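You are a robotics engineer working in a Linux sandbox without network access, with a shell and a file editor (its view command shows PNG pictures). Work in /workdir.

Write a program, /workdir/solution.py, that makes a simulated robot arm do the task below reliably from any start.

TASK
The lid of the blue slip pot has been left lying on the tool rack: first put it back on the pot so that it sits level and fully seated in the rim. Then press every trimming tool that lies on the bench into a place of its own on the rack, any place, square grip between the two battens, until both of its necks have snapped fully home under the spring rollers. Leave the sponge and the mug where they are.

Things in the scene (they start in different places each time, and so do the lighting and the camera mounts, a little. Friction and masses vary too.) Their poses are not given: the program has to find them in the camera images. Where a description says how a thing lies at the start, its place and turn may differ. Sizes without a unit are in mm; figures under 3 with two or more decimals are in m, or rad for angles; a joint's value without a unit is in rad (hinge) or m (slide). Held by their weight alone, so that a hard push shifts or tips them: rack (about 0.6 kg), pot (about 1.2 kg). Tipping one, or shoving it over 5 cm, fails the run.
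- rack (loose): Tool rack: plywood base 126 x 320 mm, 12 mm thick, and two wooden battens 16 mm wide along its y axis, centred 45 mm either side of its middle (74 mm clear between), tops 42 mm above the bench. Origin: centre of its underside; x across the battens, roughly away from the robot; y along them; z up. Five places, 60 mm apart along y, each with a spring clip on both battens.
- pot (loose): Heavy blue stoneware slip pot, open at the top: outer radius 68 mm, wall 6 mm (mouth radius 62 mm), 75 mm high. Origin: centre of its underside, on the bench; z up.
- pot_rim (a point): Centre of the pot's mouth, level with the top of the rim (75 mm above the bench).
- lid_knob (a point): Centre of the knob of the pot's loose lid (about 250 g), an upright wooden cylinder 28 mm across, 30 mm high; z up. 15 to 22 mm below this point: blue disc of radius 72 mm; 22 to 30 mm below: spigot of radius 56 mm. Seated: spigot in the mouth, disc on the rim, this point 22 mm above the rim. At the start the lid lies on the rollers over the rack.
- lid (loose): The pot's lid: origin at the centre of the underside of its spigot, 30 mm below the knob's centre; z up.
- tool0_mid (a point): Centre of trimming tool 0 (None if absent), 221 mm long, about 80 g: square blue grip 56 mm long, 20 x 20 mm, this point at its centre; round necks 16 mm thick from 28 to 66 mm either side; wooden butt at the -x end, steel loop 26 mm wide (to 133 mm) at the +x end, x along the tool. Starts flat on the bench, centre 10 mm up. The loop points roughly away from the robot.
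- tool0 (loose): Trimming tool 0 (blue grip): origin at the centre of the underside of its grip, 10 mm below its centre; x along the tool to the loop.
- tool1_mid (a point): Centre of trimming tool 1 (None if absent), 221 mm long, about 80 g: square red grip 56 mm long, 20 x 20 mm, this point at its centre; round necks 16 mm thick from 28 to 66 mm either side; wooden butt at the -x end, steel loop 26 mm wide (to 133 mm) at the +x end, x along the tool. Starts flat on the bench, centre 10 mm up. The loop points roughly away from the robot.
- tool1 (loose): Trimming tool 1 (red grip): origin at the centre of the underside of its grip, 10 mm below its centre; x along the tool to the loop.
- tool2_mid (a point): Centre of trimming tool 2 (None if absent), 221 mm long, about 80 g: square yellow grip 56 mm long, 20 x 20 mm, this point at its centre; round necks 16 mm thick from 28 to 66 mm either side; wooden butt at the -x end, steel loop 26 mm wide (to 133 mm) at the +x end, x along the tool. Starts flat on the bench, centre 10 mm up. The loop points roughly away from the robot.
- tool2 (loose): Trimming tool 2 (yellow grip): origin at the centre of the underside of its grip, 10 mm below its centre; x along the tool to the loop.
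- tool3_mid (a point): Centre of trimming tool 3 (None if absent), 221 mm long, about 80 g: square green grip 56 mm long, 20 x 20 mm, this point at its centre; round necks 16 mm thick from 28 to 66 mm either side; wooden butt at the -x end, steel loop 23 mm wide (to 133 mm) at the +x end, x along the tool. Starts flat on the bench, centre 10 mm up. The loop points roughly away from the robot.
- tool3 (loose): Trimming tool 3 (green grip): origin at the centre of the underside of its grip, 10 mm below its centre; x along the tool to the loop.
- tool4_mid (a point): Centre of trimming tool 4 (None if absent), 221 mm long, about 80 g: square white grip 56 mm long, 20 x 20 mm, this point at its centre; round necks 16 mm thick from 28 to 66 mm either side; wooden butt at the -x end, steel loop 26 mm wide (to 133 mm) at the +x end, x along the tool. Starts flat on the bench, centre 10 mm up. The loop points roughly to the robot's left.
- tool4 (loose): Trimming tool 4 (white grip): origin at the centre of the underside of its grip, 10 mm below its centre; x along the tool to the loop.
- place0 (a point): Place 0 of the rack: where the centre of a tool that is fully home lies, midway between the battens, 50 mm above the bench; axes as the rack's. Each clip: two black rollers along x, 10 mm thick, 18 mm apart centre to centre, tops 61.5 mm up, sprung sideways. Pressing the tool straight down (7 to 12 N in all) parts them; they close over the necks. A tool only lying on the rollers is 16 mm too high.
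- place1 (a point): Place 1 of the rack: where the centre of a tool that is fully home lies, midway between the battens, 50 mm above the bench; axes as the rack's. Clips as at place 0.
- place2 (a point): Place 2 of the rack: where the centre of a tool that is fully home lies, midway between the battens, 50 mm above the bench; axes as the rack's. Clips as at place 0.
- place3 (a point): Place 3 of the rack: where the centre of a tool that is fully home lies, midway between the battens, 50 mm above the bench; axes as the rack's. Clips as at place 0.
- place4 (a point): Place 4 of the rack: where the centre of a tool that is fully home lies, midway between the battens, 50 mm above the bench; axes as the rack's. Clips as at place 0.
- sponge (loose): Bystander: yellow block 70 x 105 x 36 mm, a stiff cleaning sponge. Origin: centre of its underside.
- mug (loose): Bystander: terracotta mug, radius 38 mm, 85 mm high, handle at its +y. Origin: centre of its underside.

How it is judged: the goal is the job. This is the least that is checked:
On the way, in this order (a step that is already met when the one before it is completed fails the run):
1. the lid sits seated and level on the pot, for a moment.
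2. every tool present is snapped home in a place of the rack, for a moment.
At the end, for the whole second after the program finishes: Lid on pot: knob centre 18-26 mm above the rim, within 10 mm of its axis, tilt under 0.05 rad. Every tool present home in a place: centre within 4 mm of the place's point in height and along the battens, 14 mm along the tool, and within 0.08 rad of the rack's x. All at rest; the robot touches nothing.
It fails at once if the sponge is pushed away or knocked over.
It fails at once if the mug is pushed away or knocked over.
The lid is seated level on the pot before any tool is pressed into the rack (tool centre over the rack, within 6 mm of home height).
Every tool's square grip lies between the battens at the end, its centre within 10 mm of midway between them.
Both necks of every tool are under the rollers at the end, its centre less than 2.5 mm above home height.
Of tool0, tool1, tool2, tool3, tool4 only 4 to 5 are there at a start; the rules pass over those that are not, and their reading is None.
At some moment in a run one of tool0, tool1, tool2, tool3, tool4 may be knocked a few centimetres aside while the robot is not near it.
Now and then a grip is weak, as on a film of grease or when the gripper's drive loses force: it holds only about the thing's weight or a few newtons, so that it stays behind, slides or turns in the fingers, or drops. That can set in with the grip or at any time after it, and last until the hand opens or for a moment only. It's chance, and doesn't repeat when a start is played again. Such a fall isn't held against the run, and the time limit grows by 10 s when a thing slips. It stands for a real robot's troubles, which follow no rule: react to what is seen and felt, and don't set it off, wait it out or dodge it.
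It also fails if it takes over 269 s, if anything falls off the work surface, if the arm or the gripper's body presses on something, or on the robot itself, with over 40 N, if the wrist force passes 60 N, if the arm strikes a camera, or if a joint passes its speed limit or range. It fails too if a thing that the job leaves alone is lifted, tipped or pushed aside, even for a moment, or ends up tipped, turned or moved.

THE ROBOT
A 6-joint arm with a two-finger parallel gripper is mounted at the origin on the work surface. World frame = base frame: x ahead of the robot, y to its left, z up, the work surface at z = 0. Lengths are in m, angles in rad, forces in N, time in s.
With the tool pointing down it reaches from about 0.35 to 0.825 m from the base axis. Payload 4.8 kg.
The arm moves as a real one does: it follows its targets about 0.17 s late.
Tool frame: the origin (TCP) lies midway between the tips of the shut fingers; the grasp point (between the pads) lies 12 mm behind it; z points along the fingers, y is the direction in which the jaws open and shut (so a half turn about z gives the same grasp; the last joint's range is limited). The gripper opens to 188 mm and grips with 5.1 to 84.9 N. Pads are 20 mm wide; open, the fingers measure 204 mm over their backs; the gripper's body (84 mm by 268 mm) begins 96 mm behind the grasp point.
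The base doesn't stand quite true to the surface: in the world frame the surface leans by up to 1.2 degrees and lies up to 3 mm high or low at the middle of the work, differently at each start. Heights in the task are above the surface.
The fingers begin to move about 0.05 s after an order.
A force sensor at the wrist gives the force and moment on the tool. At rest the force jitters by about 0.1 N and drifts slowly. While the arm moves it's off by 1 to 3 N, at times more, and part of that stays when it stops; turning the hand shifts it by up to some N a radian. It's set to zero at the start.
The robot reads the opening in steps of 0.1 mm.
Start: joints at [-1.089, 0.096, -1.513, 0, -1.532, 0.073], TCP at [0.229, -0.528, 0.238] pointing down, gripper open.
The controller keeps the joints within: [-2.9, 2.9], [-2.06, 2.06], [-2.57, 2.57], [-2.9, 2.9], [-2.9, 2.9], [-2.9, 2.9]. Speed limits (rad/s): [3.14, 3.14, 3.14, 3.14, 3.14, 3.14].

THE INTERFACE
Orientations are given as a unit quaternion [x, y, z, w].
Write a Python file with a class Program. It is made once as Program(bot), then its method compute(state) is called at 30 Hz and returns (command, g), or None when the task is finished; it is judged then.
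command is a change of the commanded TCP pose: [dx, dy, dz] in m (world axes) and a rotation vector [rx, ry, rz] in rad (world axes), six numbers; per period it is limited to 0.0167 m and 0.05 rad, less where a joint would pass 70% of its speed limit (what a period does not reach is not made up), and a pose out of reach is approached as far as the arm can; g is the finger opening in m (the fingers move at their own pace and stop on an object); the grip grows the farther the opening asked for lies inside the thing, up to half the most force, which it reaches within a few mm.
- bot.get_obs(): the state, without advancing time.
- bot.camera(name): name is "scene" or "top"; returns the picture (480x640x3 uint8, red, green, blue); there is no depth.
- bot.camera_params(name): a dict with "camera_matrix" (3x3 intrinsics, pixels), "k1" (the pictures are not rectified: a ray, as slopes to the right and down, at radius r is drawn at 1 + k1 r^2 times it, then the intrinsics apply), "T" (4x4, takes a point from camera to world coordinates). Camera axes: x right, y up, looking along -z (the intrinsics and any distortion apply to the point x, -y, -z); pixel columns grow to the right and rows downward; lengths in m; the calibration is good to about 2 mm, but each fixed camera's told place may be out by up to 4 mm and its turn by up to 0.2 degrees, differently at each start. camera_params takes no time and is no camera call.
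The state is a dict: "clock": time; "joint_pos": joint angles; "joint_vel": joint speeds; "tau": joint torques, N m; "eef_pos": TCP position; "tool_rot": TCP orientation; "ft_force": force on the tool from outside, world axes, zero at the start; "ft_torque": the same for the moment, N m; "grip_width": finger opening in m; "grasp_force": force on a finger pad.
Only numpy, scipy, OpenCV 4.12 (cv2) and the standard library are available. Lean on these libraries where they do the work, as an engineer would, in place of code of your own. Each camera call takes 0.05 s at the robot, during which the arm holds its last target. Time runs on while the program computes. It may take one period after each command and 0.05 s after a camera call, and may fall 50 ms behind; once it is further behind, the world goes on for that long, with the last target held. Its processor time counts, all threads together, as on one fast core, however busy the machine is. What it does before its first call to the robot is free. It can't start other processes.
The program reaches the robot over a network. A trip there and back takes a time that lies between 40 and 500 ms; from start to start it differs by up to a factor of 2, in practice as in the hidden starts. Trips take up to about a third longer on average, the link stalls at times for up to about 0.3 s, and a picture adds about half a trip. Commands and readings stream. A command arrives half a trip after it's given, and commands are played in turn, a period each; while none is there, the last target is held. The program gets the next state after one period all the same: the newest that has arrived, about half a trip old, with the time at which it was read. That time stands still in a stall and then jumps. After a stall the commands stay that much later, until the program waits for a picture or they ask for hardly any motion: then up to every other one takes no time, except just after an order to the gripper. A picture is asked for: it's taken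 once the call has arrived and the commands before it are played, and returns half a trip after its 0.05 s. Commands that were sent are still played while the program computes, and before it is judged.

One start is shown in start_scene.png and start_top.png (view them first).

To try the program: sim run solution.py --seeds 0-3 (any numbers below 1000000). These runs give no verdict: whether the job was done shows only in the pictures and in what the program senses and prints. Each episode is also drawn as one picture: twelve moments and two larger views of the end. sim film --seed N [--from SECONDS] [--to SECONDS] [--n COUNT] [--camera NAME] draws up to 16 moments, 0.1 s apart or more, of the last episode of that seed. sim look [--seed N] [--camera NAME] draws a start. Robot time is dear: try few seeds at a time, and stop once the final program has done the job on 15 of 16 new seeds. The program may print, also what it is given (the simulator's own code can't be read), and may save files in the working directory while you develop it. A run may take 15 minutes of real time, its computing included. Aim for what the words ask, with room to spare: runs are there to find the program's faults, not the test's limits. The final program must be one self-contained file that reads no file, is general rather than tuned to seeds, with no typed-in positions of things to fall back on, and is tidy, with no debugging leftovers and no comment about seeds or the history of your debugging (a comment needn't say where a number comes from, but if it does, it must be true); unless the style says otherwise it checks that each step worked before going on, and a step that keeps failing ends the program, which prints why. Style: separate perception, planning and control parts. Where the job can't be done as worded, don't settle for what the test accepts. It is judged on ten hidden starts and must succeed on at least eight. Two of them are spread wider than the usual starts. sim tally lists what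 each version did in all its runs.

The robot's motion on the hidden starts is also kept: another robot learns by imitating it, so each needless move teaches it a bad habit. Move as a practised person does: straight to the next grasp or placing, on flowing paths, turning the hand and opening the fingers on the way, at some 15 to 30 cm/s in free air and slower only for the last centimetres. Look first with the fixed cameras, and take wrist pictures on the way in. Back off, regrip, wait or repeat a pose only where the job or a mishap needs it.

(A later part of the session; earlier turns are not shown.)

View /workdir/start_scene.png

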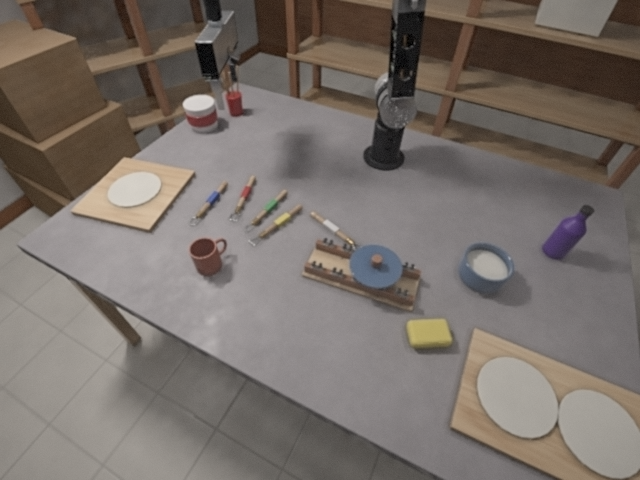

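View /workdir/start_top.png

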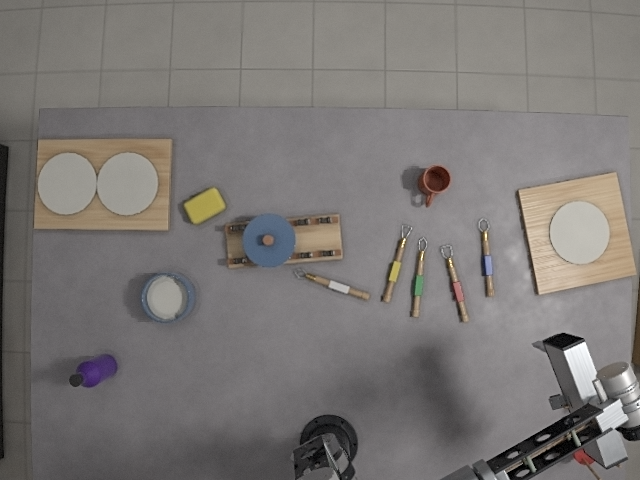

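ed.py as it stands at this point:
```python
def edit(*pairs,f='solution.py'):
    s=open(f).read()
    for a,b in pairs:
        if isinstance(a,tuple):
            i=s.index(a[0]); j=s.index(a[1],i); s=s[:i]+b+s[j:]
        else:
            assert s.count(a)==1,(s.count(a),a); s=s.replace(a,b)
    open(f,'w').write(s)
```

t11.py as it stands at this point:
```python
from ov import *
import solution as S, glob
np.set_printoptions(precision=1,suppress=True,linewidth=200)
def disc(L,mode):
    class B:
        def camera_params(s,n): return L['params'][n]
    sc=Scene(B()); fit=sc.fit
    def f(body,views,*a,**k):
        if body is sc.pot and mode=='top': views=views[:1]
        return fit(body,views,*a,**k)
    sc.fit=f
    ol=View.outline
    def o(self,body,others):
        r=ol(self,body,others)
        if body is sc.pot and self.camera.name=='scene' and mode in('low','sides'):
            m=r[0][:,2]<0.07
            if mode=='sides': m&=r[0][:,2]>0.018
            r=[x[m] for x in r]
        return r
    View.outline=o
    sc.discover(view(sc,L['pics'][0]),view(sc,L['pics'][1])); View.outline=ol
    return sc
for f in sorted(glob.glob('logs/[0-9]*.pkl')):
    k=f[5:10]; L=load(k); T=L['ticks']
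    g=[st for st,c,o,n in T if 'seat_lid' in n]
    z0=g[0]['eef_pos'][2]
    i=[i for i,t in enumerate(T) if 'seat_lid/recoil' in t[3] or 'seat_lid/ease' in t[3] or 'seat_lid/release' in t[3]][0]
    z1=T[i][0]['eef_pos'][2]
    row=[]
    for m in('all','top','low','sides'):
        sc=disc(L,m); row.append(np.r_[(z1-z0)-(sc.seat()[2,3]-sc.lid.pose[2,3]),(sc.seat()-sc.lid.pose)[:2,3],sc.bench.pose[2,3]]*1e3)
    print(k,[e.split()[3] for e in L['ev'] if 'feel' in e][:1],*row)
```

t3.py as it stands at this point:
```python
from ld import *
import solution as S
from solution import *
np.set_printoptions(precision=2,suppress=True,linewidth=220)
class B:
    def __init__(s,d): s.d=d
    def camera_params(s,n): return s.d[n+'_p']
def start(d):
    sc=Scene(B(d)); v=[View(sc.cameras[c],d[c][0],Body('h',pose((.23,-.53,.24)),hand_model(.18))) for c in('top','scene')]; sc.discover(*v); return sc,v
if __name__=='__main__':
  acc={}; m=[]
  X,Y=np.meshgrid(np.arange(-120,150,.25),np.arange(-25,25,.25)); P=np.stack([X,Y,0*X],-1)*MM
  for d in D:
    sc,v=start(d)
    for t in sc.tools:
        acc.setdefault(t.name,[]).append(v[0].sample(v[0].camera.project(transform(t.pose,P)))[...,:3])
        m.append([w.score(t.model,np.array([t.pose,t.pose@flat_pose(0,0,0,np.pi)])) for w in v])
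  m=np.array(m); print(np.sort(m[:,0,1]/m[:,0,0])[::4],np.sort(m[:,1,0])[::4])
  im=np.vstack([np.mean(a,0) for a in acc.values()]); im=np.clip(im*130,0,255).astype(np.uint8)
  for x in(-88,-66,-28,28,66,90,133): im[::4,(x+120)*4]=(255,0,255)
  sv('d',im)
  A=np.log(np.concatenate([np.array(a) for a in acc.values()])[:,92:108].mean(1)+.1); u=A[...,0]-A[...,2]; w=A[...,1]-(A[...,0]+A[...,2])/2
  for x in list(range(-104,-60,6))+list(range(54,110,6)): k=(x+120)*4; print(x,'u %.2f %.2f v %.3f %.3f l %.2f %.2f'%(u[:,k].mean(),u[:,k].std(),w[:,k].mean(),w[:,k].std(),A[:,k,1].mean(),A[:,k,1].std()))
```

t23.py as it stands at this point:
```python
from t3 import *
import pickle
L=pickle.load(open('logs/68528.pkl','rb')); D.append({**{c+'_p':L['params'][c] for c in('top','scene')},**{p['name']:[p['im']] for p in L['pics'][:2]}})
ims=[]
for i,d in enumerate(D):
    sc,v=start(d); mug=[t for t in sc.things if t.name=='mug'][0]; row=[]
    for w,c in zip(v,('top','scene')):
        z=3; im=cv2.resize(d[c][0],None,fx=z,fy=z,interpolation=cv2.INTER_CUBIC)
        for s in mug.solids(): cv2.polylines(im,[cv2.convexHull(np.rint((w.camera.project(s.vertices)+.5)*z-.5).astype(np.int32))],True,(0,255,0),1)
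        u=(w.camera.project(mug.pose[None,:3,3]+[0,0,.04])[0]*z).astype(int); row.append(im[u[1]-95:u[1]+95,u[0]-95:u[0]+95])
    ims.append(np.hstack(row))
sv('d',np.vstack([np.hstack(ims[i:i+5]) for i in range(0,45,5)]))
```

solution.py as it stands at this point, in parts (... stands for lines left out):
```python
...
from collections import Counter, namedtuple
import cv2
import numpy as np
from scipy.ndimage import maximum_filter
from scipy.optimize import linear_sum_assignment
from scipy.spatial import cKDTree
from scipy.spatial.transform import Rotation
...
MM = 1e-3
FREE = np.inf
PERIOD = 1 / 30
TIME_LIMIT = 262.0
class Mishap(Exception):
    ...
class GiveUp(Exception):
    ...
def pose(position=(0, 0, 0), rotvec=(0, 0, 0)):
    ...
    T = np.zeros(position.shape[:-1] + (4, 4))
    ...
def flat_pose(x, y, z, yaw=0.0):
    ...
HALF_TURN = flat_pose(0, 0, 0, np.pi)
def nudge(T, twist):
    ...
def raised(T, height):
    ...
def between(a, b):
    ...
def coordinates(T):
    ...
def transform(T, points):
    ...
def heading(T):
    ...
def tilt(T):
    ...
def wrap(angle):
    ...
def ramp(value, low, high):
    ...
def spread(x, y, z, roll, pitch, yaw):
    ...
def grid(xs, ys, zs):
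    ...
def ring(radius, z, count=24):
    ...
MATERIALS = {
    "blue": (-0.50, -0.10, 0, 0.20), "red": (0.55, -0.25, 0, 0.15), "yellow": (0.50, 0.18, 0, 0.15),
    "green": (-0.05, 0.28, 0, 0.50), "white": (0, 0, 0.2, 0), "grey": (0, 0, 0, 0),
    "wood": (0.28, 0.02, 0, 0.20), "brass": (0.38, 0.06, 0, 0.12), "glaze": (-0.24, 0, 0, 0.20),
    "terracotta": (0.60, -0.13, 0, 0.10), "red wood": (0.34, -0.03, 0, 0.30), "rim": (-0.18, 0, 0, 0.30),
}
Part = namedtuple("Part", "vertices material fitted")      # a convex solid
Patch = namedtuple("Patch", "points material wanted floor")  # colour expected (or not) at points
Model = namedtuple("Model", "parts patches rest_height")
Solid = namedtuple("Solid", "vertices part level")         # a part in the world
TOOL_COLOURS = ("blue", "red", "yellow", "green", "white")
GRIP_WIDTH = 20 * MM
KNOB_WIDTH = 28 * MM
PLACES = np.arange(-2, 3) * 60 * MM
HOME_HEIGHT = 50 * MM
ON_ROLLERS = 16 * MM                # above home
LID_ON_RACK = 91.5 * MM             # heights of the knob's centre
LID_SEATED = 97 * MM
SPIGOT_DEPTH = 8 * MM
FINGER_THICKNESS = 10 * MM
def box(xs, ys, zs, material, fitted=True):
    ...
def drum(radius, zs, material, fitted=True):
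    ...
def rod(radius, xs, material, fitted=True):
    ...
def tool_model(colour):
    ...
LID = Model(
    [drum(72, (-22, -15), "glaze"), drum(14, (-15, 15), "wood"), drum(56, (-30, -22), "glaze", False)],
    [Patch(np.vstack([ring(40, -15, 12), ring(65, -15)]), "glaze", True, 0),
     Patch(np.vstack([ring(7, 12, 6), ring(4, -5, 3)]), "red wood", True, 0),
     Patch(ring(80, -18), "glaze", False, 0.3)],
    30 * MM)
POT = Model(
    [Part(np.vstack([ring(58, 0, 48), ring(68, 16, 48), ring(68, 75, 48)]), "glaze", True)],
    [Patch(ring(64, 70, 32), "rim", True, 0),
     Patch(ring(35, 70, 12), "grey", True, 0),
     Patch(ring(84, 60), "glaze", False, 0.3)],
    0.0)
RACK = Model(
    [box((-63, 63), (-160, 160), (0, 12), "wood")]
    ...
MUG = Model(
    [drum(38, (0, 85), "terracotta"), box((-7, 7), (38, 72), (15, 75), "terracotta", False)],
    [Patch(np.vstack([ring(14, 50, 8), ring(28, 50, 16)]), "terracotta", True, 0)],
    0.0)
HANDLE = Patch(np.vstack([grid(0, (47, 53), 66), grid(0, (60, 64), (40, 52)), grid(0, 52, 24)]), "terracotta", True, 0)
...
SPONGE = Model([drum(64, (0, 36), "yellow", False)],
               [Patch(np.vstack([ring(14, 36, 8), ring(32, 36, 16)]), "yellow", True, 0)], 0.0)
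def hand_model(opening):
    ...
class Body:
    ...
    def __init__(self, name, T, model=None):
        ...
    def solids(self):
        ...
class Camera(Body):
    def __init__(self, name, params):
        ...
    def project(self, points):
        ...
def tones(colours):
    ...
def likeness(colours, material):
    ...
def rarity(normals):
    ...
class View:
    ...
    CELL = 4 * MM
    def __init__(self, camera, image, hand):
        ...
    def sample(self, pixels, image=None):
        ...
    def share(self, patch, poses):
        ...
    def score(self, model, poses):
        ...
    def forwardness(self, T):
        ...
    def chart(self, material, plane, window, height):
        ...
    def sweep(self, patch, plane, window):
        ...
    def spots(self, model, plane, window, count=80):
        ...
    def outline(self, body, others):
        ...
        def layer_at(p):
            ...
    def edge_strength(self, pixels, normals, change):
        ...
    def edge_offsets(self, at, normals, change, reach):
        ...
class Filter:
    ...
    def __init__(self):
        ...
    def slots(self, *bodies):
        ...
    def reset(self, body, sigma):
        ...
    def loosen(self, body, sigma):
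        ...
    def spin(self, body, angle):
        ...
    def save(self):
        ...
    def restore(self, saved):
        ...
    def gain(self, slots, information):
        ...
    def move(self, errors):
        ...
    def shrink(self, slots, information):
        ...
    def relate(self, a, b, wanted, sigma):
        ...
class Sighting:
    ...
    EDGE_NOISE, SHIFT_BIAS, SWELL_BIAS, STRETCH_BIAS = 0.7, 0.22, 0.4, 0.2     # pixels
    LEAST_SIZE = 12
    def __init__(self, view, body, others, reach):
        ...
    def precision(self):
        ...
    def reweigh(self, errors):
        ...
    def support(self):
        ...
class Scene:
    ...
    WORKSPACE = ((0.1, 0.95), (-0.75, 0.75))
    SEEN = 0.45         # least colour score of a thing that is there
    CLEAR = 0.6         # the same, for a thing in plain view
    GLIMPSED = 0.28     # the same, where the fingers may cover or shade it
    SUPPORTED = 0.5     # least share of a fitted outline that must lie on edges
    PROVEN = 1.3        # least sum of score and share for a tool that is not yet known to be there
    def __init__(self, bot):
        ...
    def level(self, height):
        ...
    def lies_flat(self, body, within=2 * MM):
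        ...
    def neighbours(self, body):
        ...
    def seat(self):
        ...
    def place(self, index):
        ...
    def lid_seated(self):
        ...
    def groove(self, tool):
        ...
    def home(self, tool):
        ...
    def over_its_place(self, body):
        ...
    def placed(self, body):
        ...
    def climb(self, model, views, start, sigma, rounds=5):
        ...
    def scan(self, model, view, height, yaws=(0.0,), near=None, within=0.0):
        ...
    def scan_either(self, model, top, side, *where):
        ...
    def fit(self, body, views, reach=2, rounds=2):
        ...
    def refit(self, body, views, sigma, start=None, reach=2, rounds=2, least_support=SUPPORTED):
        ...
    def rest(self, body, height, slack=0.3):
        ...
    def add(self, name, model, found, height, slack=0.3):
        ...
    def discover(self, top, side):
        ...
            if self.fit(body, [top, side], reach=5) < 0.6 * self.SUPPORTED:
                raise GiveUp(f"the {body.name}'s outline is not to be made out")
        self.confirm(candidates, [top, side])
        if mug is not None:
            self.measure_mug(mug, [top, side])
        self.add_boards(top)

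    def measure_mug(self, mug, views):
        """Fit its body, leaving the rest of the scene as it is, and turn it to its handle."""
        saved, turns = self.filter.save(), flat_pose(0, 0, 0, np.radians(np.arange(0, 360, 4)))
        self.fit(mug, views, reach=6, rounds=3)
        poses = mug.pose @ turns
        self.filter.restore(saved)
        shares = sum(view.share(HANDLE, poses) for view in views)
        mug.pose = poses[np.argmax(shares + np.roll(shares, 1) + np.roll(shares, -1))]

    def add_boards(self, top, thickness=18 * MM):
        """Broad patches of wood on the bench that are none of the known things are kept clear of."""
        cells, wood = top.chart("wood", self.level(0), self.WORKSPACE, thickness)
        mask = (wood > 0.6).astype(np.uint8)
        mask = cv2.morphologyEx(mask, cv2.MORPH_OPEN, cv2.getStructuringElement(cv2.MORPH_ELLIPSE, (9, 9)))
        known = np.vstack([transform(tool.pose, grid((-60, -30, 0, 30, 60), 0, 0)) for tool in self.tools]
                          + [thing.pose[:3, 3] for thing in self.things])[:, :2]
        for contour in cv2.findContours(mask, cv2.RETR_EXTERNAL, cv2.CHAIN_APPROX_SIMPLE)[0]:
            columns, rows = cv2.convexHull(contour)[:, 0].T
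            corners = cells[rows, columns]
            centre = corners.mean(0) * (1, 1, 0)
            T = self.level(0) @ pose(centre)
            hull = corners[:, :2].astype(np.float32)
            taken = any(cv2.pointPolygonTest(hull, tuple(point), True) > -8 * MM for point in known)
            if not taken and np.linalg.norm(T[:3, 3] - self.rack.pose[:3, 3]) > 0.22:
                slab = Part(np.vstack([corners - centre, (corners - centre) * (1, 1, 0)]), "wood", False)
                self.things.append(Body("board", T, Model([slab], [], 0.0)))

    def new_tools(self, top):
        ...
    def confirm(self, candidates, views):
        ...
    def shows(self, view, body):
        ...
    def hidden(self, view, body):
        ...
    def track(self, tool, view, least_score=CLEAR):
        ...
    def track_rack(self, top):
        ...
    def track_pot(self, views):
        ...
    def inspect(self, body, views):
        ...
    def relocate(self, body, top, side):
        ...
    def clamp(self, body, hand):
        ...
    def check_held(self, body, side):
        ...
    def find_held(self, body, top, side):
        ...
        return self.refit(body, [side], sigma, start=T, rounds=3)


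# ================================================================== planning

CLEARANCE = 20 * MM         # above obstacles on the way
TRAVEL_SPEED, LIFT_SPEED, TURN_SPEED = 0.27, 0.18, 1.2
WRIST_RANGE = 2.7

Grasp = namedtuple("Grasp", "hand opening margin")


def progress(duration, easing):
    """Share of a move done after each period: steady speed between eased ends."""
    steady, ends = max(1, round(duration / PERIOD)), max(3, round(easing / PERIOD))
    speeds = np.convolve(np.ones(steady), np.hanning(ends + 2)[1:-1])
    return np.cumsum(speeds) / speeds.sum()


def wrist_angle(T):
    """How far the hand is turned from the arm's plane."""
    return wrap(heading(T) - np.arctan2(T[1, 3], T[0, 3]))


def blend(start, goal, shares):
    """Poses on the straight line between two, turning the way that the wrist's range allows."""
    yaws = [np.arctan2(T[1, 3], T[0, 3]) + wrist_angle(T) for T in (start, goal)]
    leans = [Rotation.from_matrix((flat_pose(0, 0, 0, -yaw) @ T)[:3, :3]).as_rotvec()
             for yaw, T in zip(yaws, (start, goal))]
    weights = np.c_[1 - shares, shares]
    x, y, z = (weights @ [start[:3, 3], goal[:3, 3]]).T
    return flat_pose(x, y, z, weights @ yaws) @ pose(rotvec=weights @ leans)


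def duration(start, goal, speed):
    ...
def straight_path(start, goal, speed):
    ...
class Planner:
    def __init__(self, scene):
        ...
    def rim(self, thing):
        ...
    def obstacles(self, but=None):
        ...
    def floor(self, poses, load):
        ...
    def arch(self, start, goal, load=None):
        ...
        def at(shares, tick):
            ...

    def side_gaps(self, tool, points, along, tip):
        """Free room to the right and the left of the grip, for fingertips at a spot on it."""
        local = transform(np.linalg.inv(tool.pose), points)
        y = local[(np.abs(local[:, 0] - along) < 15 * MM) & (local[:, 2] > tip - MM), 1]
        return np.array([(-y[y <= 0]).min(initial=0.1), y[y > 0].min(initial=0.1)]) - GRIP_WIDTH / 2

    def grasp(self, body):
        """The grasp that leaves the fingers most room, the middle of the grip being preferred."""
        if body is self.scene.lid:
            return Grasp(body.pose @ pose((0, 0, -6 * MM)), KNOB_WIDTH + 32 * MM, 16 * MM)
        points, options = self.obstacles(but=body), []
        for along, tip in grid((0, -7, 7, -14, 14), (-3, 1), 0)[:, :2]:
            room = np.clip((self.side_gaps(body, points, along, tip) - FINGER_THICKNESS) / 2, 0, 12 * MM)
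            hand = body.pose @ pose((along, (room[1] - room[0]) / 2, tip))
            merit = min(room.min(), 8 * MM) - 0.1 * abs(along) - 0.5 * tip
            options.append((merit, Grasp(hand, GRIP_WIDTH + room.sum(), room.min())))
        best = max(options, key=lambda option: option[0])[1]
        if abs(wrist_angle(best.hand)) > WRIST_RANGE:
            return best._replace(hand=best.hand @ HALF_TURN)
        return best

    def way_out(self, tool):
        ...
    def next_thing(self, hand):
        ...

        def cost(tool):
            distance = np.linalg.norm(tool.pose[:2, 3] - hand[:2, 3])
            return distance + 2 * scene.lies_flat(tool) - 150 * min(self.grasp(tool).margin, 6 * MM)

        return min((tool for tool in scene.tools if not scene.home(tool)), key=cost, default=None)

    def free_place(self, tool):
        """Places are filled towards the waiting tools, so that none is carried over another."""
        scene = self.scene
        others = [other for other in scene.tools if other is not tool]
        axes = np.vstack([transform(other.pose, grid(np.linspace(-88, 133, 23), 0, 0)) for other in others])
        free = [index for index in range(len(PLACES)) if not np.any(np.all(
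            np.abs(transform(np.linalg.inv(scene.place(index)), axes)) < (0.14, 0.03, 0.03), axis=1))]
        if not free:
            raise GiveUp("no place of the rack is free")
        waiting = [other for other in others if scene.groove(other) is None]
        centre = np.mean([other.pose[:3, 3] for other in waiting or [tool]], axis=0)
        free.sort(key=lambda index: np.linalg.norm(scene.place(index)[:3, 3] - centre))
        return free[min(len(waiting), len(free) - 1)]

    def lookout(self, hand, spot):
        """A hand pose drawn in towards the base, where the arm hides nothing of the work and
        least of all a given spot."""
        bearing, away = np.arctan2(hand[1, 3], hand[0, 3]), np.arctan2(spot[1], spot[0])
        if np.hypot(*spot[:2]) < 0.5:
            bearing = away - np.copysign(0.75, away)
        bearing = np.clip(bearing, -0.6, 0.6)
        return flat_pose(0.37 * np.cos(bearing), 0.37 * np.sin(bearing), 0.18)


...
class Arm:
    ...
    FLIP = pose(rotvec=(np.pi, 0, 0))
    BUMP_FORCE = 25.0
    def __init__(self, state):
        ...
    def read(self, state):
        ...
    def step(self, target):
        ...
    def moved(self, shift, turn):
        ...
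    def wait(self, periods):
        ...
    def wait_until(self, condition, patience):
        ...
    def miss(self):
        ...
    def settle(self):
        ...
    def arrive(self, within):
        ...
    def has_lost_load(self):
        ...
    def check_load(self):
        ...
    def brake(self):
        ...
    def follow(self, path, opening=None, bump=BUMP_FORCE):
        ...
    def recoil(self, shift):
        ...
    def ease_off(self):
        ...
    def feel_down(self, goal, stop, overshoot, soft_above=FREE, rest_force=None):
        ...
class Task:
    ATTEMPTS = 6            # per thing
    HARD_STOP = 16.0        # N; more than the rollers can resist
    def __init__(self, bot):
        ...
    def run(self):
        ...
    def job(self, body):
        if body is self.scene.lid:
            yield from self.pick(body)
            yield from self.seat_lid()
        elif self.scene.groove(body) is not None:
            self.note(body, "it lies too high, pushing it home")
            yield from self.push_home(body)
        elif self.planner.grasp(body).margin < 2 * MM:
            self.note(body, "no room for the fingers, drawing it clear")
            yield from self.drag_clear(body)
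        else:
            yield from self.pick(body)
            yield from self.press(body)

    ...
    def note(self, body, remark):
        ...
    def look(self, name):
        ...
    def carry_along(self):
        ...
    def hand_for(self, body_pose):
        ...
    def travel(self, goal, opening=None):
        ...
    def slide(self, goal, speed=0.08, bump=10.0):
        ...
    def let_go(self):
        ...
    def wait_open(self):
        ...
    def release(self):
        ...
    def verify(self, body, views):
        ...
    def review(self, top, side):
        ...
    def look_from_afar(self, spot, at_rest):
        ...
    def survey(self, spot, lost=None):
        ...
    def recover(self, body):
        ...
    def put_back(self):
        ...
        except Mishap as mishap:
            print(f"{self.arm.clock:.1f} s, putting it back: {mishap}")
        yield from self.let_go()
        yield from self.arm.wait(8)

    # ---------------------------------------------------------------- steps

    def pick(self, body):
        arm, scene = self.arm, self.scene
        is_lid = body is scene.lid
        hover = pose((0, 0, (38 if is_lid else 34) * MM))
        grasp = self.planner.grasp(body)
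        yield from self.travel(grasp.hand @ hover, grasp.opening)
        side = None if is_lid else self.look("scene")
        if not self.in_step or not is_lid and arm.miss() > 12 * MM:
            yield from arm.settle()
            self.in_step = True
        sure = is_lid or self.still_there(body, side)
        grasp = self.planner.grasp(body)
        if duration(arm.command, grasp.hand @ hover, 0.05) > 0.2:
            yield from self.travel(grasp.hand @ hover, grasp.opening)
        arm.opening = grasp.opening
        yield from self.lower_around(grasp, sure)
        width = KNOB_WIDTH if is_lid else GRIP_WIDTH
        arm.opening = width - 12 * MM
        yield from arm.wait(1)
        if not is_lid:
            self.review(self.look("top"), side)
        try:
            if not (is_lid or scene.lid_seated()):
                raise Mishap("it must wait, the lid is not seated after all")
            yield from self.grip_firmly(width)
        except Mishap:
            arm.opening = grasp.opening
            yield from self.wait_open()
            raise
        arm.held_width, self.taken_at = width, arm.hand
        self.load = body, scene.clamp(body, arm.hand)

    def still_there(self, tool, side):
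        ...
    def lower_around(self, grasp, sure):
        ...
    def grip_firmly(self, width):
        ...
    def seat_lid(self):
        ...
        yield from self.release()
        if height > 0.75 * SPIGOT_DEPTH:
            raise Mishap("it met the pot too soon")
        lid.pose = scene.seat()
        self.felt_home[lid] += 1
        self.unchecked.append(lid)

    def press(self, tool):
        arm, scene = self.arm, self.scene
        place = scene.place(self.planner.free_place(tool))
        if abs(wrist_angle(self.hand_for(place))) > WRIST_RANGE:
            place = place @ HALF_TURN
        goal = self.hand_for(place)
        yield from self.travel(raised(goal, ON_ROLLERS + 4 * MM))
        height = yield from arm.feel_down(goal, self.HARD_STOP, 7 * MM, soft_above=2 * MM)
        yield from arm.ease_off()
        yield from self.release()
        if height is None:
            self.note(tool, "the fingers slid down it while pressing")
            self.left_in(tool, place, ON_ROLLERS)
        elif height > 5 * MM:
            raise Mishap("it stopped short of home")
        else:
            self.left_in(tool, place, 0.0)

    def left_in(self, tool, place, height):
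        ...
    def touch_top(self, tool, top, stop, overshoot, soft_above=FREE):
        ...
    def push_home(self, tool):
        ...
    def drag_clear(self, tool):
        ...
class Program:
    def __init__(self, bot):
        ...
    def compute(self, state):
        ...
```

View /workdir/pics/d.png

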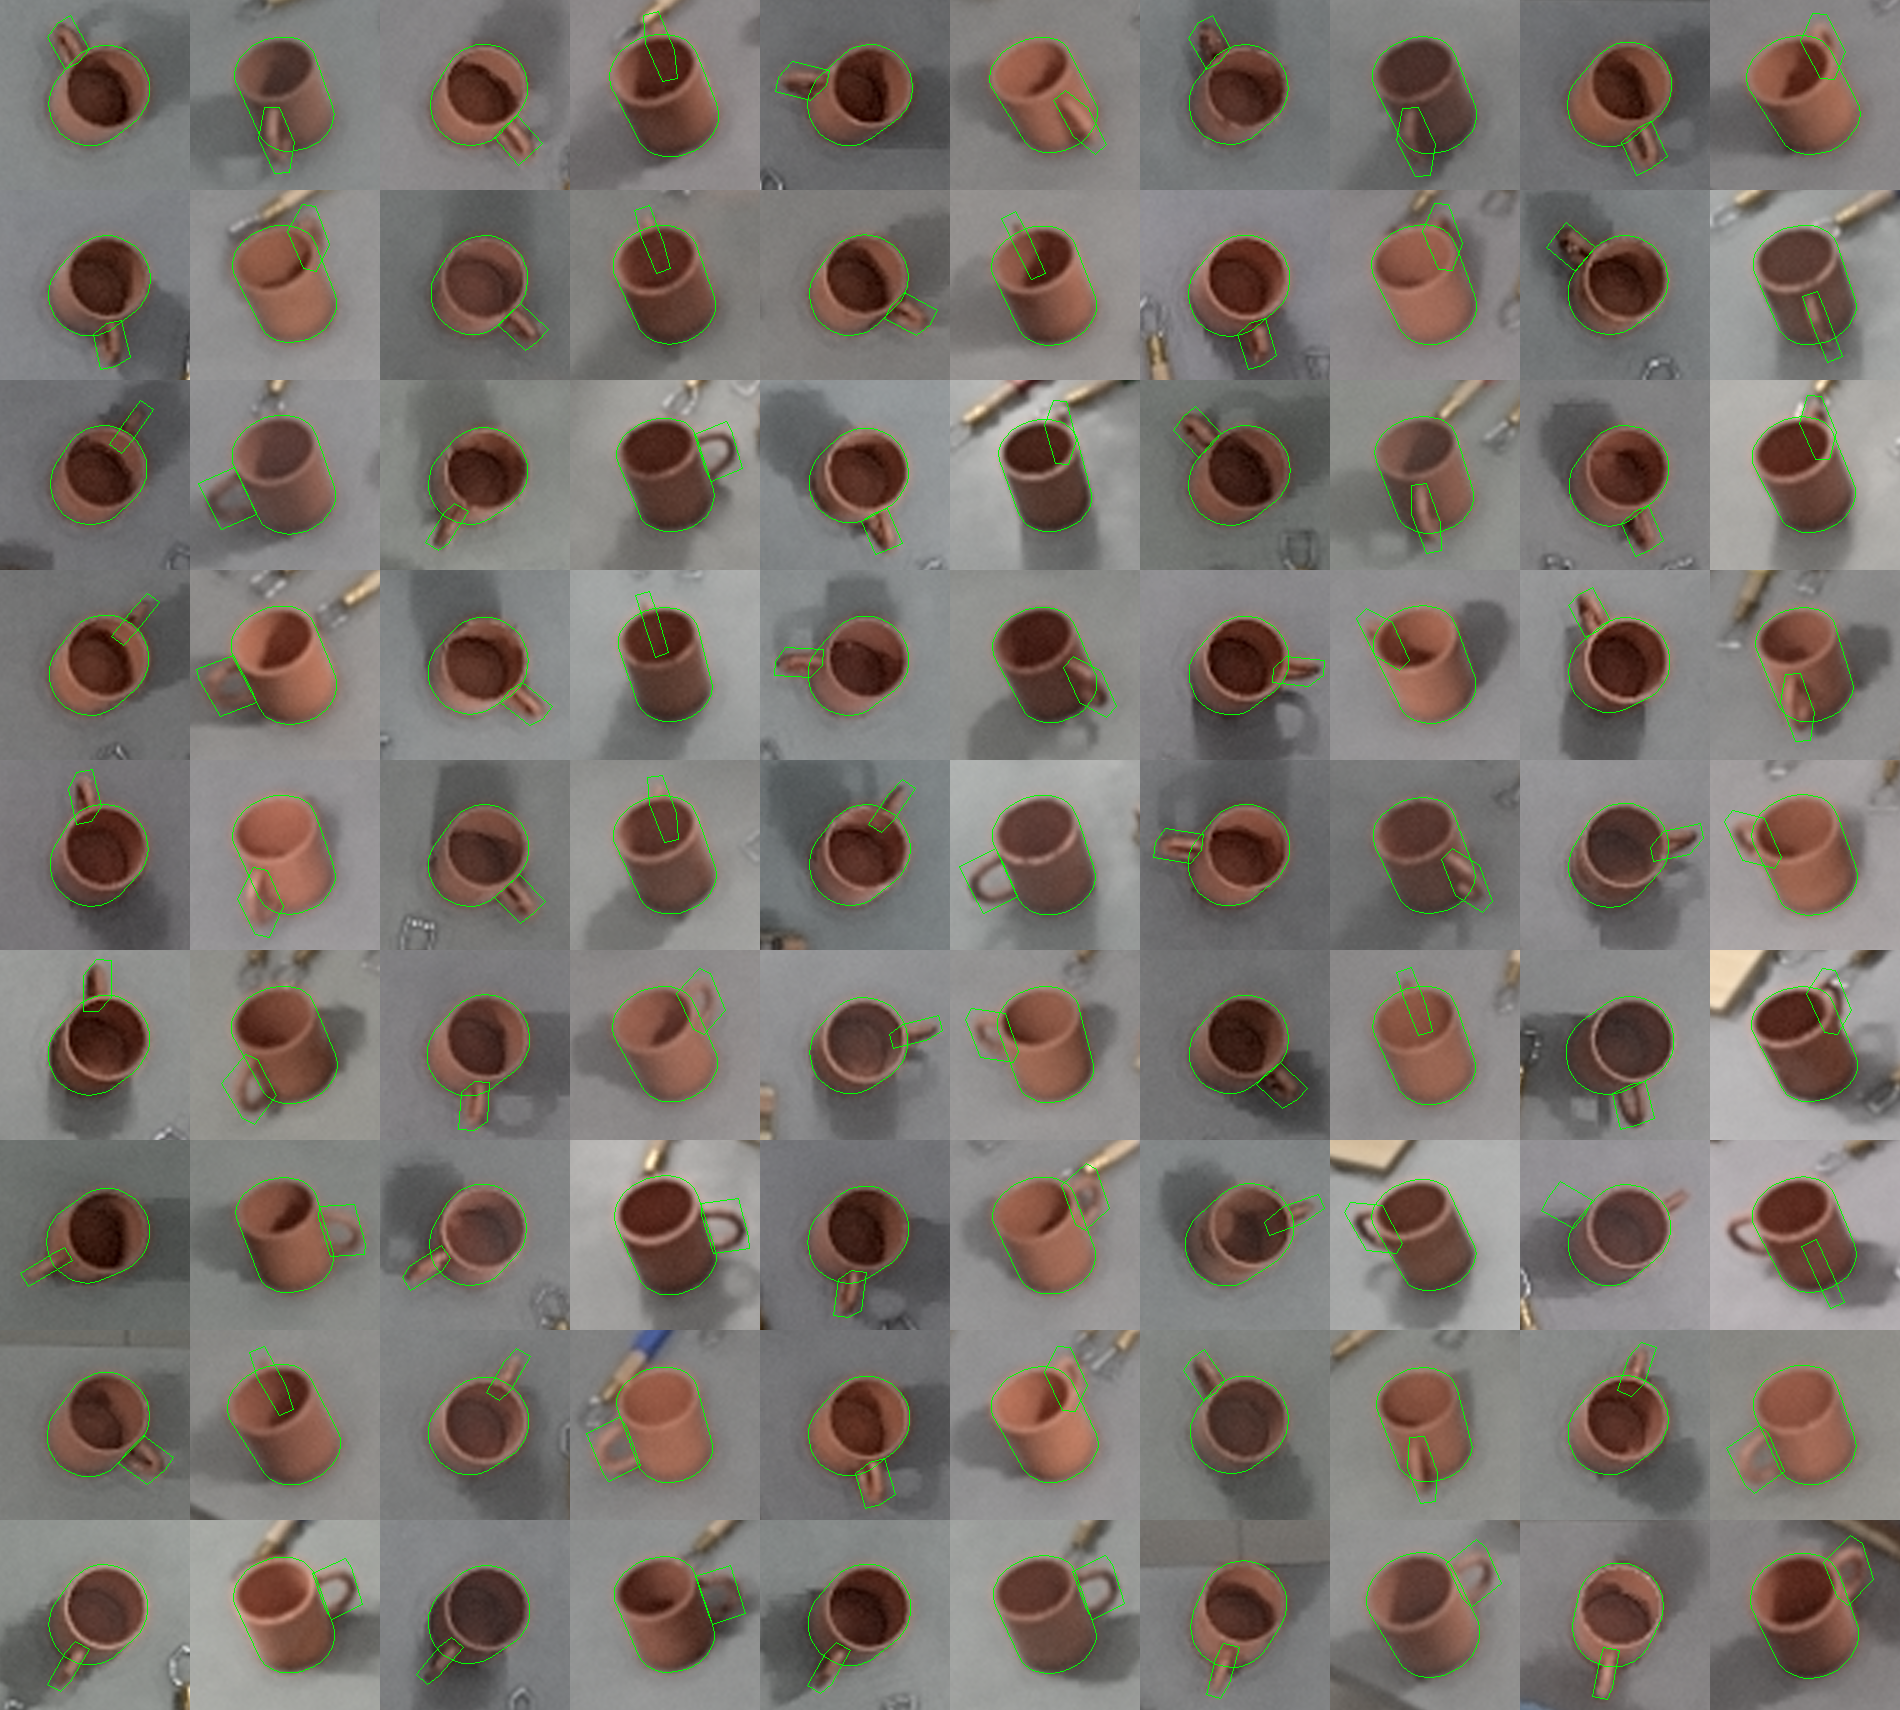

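```bash
cd /workdir && cat > e17.py <<'EOF'
from ed import edit
edit(
(("    def measure_mug(","    def add_boards("),
'''    def measure_mug(self, mug, views):
        """Fit its body, then turn it to where both views show the handle."""
        self.refit(mug, views, np.zeros(6), reach=6, rounds=3)
        yaws = np.radians(np.arange(0, 360, 4))
        shares = np.prod([0.05 + view.share(HANDLE, mug.pose @ flat_pose(0, 0, 0, yaws)) for view in views], axis=0)
        self.filter.spin(mug, yaws[np.argmax(shares + np.roll(shares, 1) + np.roll(shares, -1))])

'''),
('''Grasp = namedtuple("Grasp", "hand opening margin")
''','''Grasp = namedtuple("Grasp", "hand opening margin")
Berth = namedtuple("Berth", "index offset room")    # a place, the tool's pose in it, the gap to things beside it
'''),
("WRIST_RANGE = 2.7\n","""WRIST_RANGE = 2.7
AMPLE_ROOM, LEAST_ROOM = 12 * MM, 2 * MM        # between a racked tool and what stands by the rack
"""),
('''    def grasp(self, body):
        """The grasp that leaves the fingers most room, the middle of the grip being preferred."""
''','''    def grasp(self, body, berth=None):
        """The grasp that leaves the fingers most room, the middle of the grip being preferred,
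        and from which the wrist can turn to the berth."""
'''),
("""        if abs(wrist_angle(best.hand)) > WRIST_RANGE:
            return best._replace(hand=best.hand @ HALF_TURN)
        return best
""","""        poses = [best.hand] + ([self.scene.place(berth.index) @ berth.offset] if berth else [])
        if wrist_strain(poses) > max(WRIST_RANGE, wrist_strain(poses @ HALF_TURN)):
            return best._replace(hand=best.hand @ HALF_TURN)
        return best
"""),
("def blend(start","""def wrist_strain(poses):
    return max(abs(wrist_angle(T)) for T in poses)


def blend(start"""),
(("    def free_place(","    def lookout("),
'''    def berths(self, index):
        """The ways to lay a tool in a place, each with its cost: loop outwards if there is room
        for that, else drawn back a little, else turned round."""
        scene = self.scene
        points = np.vstack([self.rim(thing) for thing in scene.things
                            if thing is not scene.rack and thing not in scene.tools])
        local = transform(np.linalg.inv(scene.place(index)), points)
        local = local[local[:, 2] > -10 * MM]
        for offset, cost in ((pose(), 0.0), (pose((-4 * MM, 0, 0)), 1.5 * MM), (HALF_TURN, 7 * MM)):
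            x, y, _ = transform(np.linalg.inv(offset), local).T
            room = np.hypot(x - np.clip(x, -88 * MM, 133 * MM), y - np.clip(y, -13 * MM, 13 * MM)).min()
            yield cost + max(AMPLE_ROOM - room, 0) + 0.1 * (room < LEAST_ROOM), Berth(index, offset, room)

    def berth(self, tool):
        """Share out the free places among the tools that are left, and return this one's. Places
        are filled towards the waiting tools, so that none is carried over another."""
        scene = self.scene
        others = [other for other in scene.tools if other is not tool]
        axes = np.vstack([transform(other.pose, grid(np.linspace(-88, 133, 23), 0, 0)) for other in others])
        free = [index for index in range(len(PLACES)) if not np.any(np.all(
            np.abs(transform(np.linalg.inv(scene.place(index)), axes)) < (0.14, 0.03, 0.03), axis=1))]
        if not free:
            raise GiveUp("no place of the rack is free")
        waiting = [other for other in others if scene.groove(other) is None][:len(free) - 1]

        def within_reach(taker, berth):
            poses = [taker.pose, scene.place(berth.index) @ berth.offset]
            return min(wrist_strain(poses), wrist_strain(poses @ HALF_TURN)) < WRIST_RANGE

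        ways = [list(self.berths(index)) for index in free]
        table = [[min((way for way in place if within_reach(taker, way[1])), key=lambda way: way[0])
                  for place in ways] for taker in [tool] + waiting]
        centre = np.mean([other.pose[:3, 3] for other in waiting or [tool]], axis=0)
        distances = [np.linalg.norm(scene.place(index)[:3, 3] - centre) for index in free]
        costs = np.array([[cost for cost, _ in row] for row in table])
        costs += np.outer([1] + [2] * len(waiting), distances) / 1000
        berth = table[0][linear_sum_assignment(costs)[1][0]][1]
        if berth.room < LEAST_ROOM:
            raise GiveUp(f"the {tool.name} would not go into a free place without moving what stands by the rack")
        return berth

'''),
("""            yield from self.pick(body)
            yield from self.press(body)
""","""            berth = self.planner.berth(body)
            yield from self.pick(body, berth)
            yield from self.press(body, berth)
"""),
("    def pick(self, body):","    def pick(self, body, berth=None):"),
("""        grasp = self.planner.grasp(body)
        yield from self.travel(""","""        grasp = self.planner.grasp(body, berth)
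        yield from self.travel("""),
("""        grasp = self.planner.grasp(body)
        if duration""","""        grasp = self.planner.grasp(body, berth)
        if duration"""),
(("    def press(self, tool):","        goal = self.hand_for(place)"),
"""    def press(self, tool, berth):
        arm = self.arm
        place = self.scene.place(berth.index) @ berth.offset
"""),
)
EOF
python3 e17.py; awk 'length>120{print FNR}' solution.py; python3 t23.py; python3 t11.py | cut -c1-50; cat > t24.py <<'EOF'
from t3 import *
import pickle,time
L=pickle.load(open('logs/68528.pkl','rb')); D.append({**{c+'_p':L['params'][c] for c in('top','scene')},**{p['name']:[p['im']] for p in L['pics'][:2]}})
def play(sc):
    P=Planner(sc); sc.lid.pose=sc.seat(); hand=sc.lid.pose; out=[]
    while (t:=P.next_thing(hand)):
        t0=time.process_time()
        try: b=P.berth(t)
        except GiveUp: out.append('GIVEUP'); break
        dt=time.process_time()-t0; g=P.grasp(t,b); T=sc.place(b.index)@b.offset; hand=T@between(t.pose,g.hand)
        assert max(abs(wrist_angle(g.hand)),abs(wrist_angle(hand)))<2.75
        out.append('%s%d%s(%.0f)'%(t.name[0],b.index,'R' if b.offset[0,0]<0 else 's' if b.offset[0,3] else '',b.room*1e3)); t.pose=T
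    return out,dt
for i,d in enumerate(D):
    sc,v=start(d); o,dt=play(sc); print(i,*o,'%.0f ms'%(dt*1e3)) if i in(0,5,10,11,22,43,44) or any('R' in x or 's' in x for x in o) else 0
for i in(5,14,2,10):
  for xy in((125,-165),(125,-130),(135,-90),(160,-60),(150,-30)):
    sc,v=start(D[i]); m=[t for t in sc.things if t.name=='mug'][0]; m.pose=sc.rack.pose@flat_pose(xy[0]*MM,xy[1]*MM,0,-1.5); print(i,xy,*play(sc)[0])
EOF
python3 t24.py
```

View /workdir/pics/d.png

```text
06117 ['0.4'] [  0.1   7.5 290.8   0.2] [  0.3   7
20728 ['4.3'] [  2.9 -96.8 228.9  -2.2] [  1.4 -98
21021 ['9.4'] [   9.7 -220.5  244.6   -1. ] [  10.
21594 ['0.5'] [  0.4 -63.8 256.9  -1.1] [  0.3 -63
27035 ['-0.5'] [ -0.1  16.2 332.7  -1.8] [ -0.2  1
41392 ['1.4'] [   0.8 -167.   280.2   -0.2] [   1.
45333 ['-0.9'] [   0.7 -174.2  261.7   -0.8] [   2
51515 ['8.5'] [   8.3 -118.2  267.4   -2.1] [   8.
53349 ['9.0'] [   9.7 -268.2  261.1   -0.7] [   9.
56614 ['8.9'] [   7.3 -329.7  291.3   -1.2] [   4.
68528 ['4.6'] [   3.8 -286.8  464.7   -1.4] [   2.
90947 ['1.6'] [   1.2 -117.4  414.8   -1.6] [   0.
91954 ['1.0'] [ -0.4 -97.8 477.5  -1.7] [ -1.3 -98
96302 ['0.4'] [  -0.8 -161.6  426.8   -1.1] [  -1.
0 w3(178) b2(133) g1(87) y0(57) 4 ms
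5 w4(238) b3(263) y2(209) g1(158) r0(113) 4 ms
10 w3(184) r2(154) b1(95) g0(36) 3 ms
11 w4(236) y3(176) r2(117) b1(57) 3 ms
22 w3(213) b2(153) g1(93) r0(33) 3 ms
43 w4(214) r3(157) g2(101) y1(41) b0R(39) 2 ms
44 w4(122) r3(65) g2(14) y0(30) 5 ms
5 (125, -165) w4(234) b3(174) y2(114) g1(54) r0R(11)
5 (125, -130) w4(199) b3(139) y2(79) g1(19) GIVEUP
5 (135, -90) w4(159) b3(99) y2(39) g1R(12) r0R(12)
5 (160, -60) w4(131) b3(72) y2(16) g1R(34) r0(16)
5 (150, -30) w4(100) b3(41) y0(41) g2R(26) r1R(26)
14 (125, -165) w4(204) y3(173) g2(113) r0R(11) b1(53)
14 (125, -130) w4(198) y3(138) g2(78) r1(18) GIVEUP
14 (135, -90) w4(158) y3(98) g1R(12) r0R(12) b2(38)
14 (160, -60) w4(131) y3(72) g2(16) r1R(34) b0(16)
14 (150, -30) w4(99) y3(40) g2R(26) r1R(26) b0(41)
2 (125, -165) y4(233) g3(173) r2(113) b1(53)
2 (125, -130) y4(198) g3(138) r2(78) b1(18)
2 (135, -90) y4(158) g3(98) r2(38) b0R(12)
2 (160, -60) y4(130) g3(71) r2(15) b0(16)
2 (150, -30) y4(99) g3(40) r1R(26) b0(41)
10 (125, -165) w4(143) r3(174) b2(114) g1(54)
10 (125, -130) w4(143) r3(139) b2(79) g1(19)
10 (135, -90) w4(143) r3(99) b2(39) g0R(12)
10 (160, -60) w4(131) r3(72) b2(15) g0(16)
10 (150, -30) w4(100) r3(40) b1R(26) g0(41)
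```

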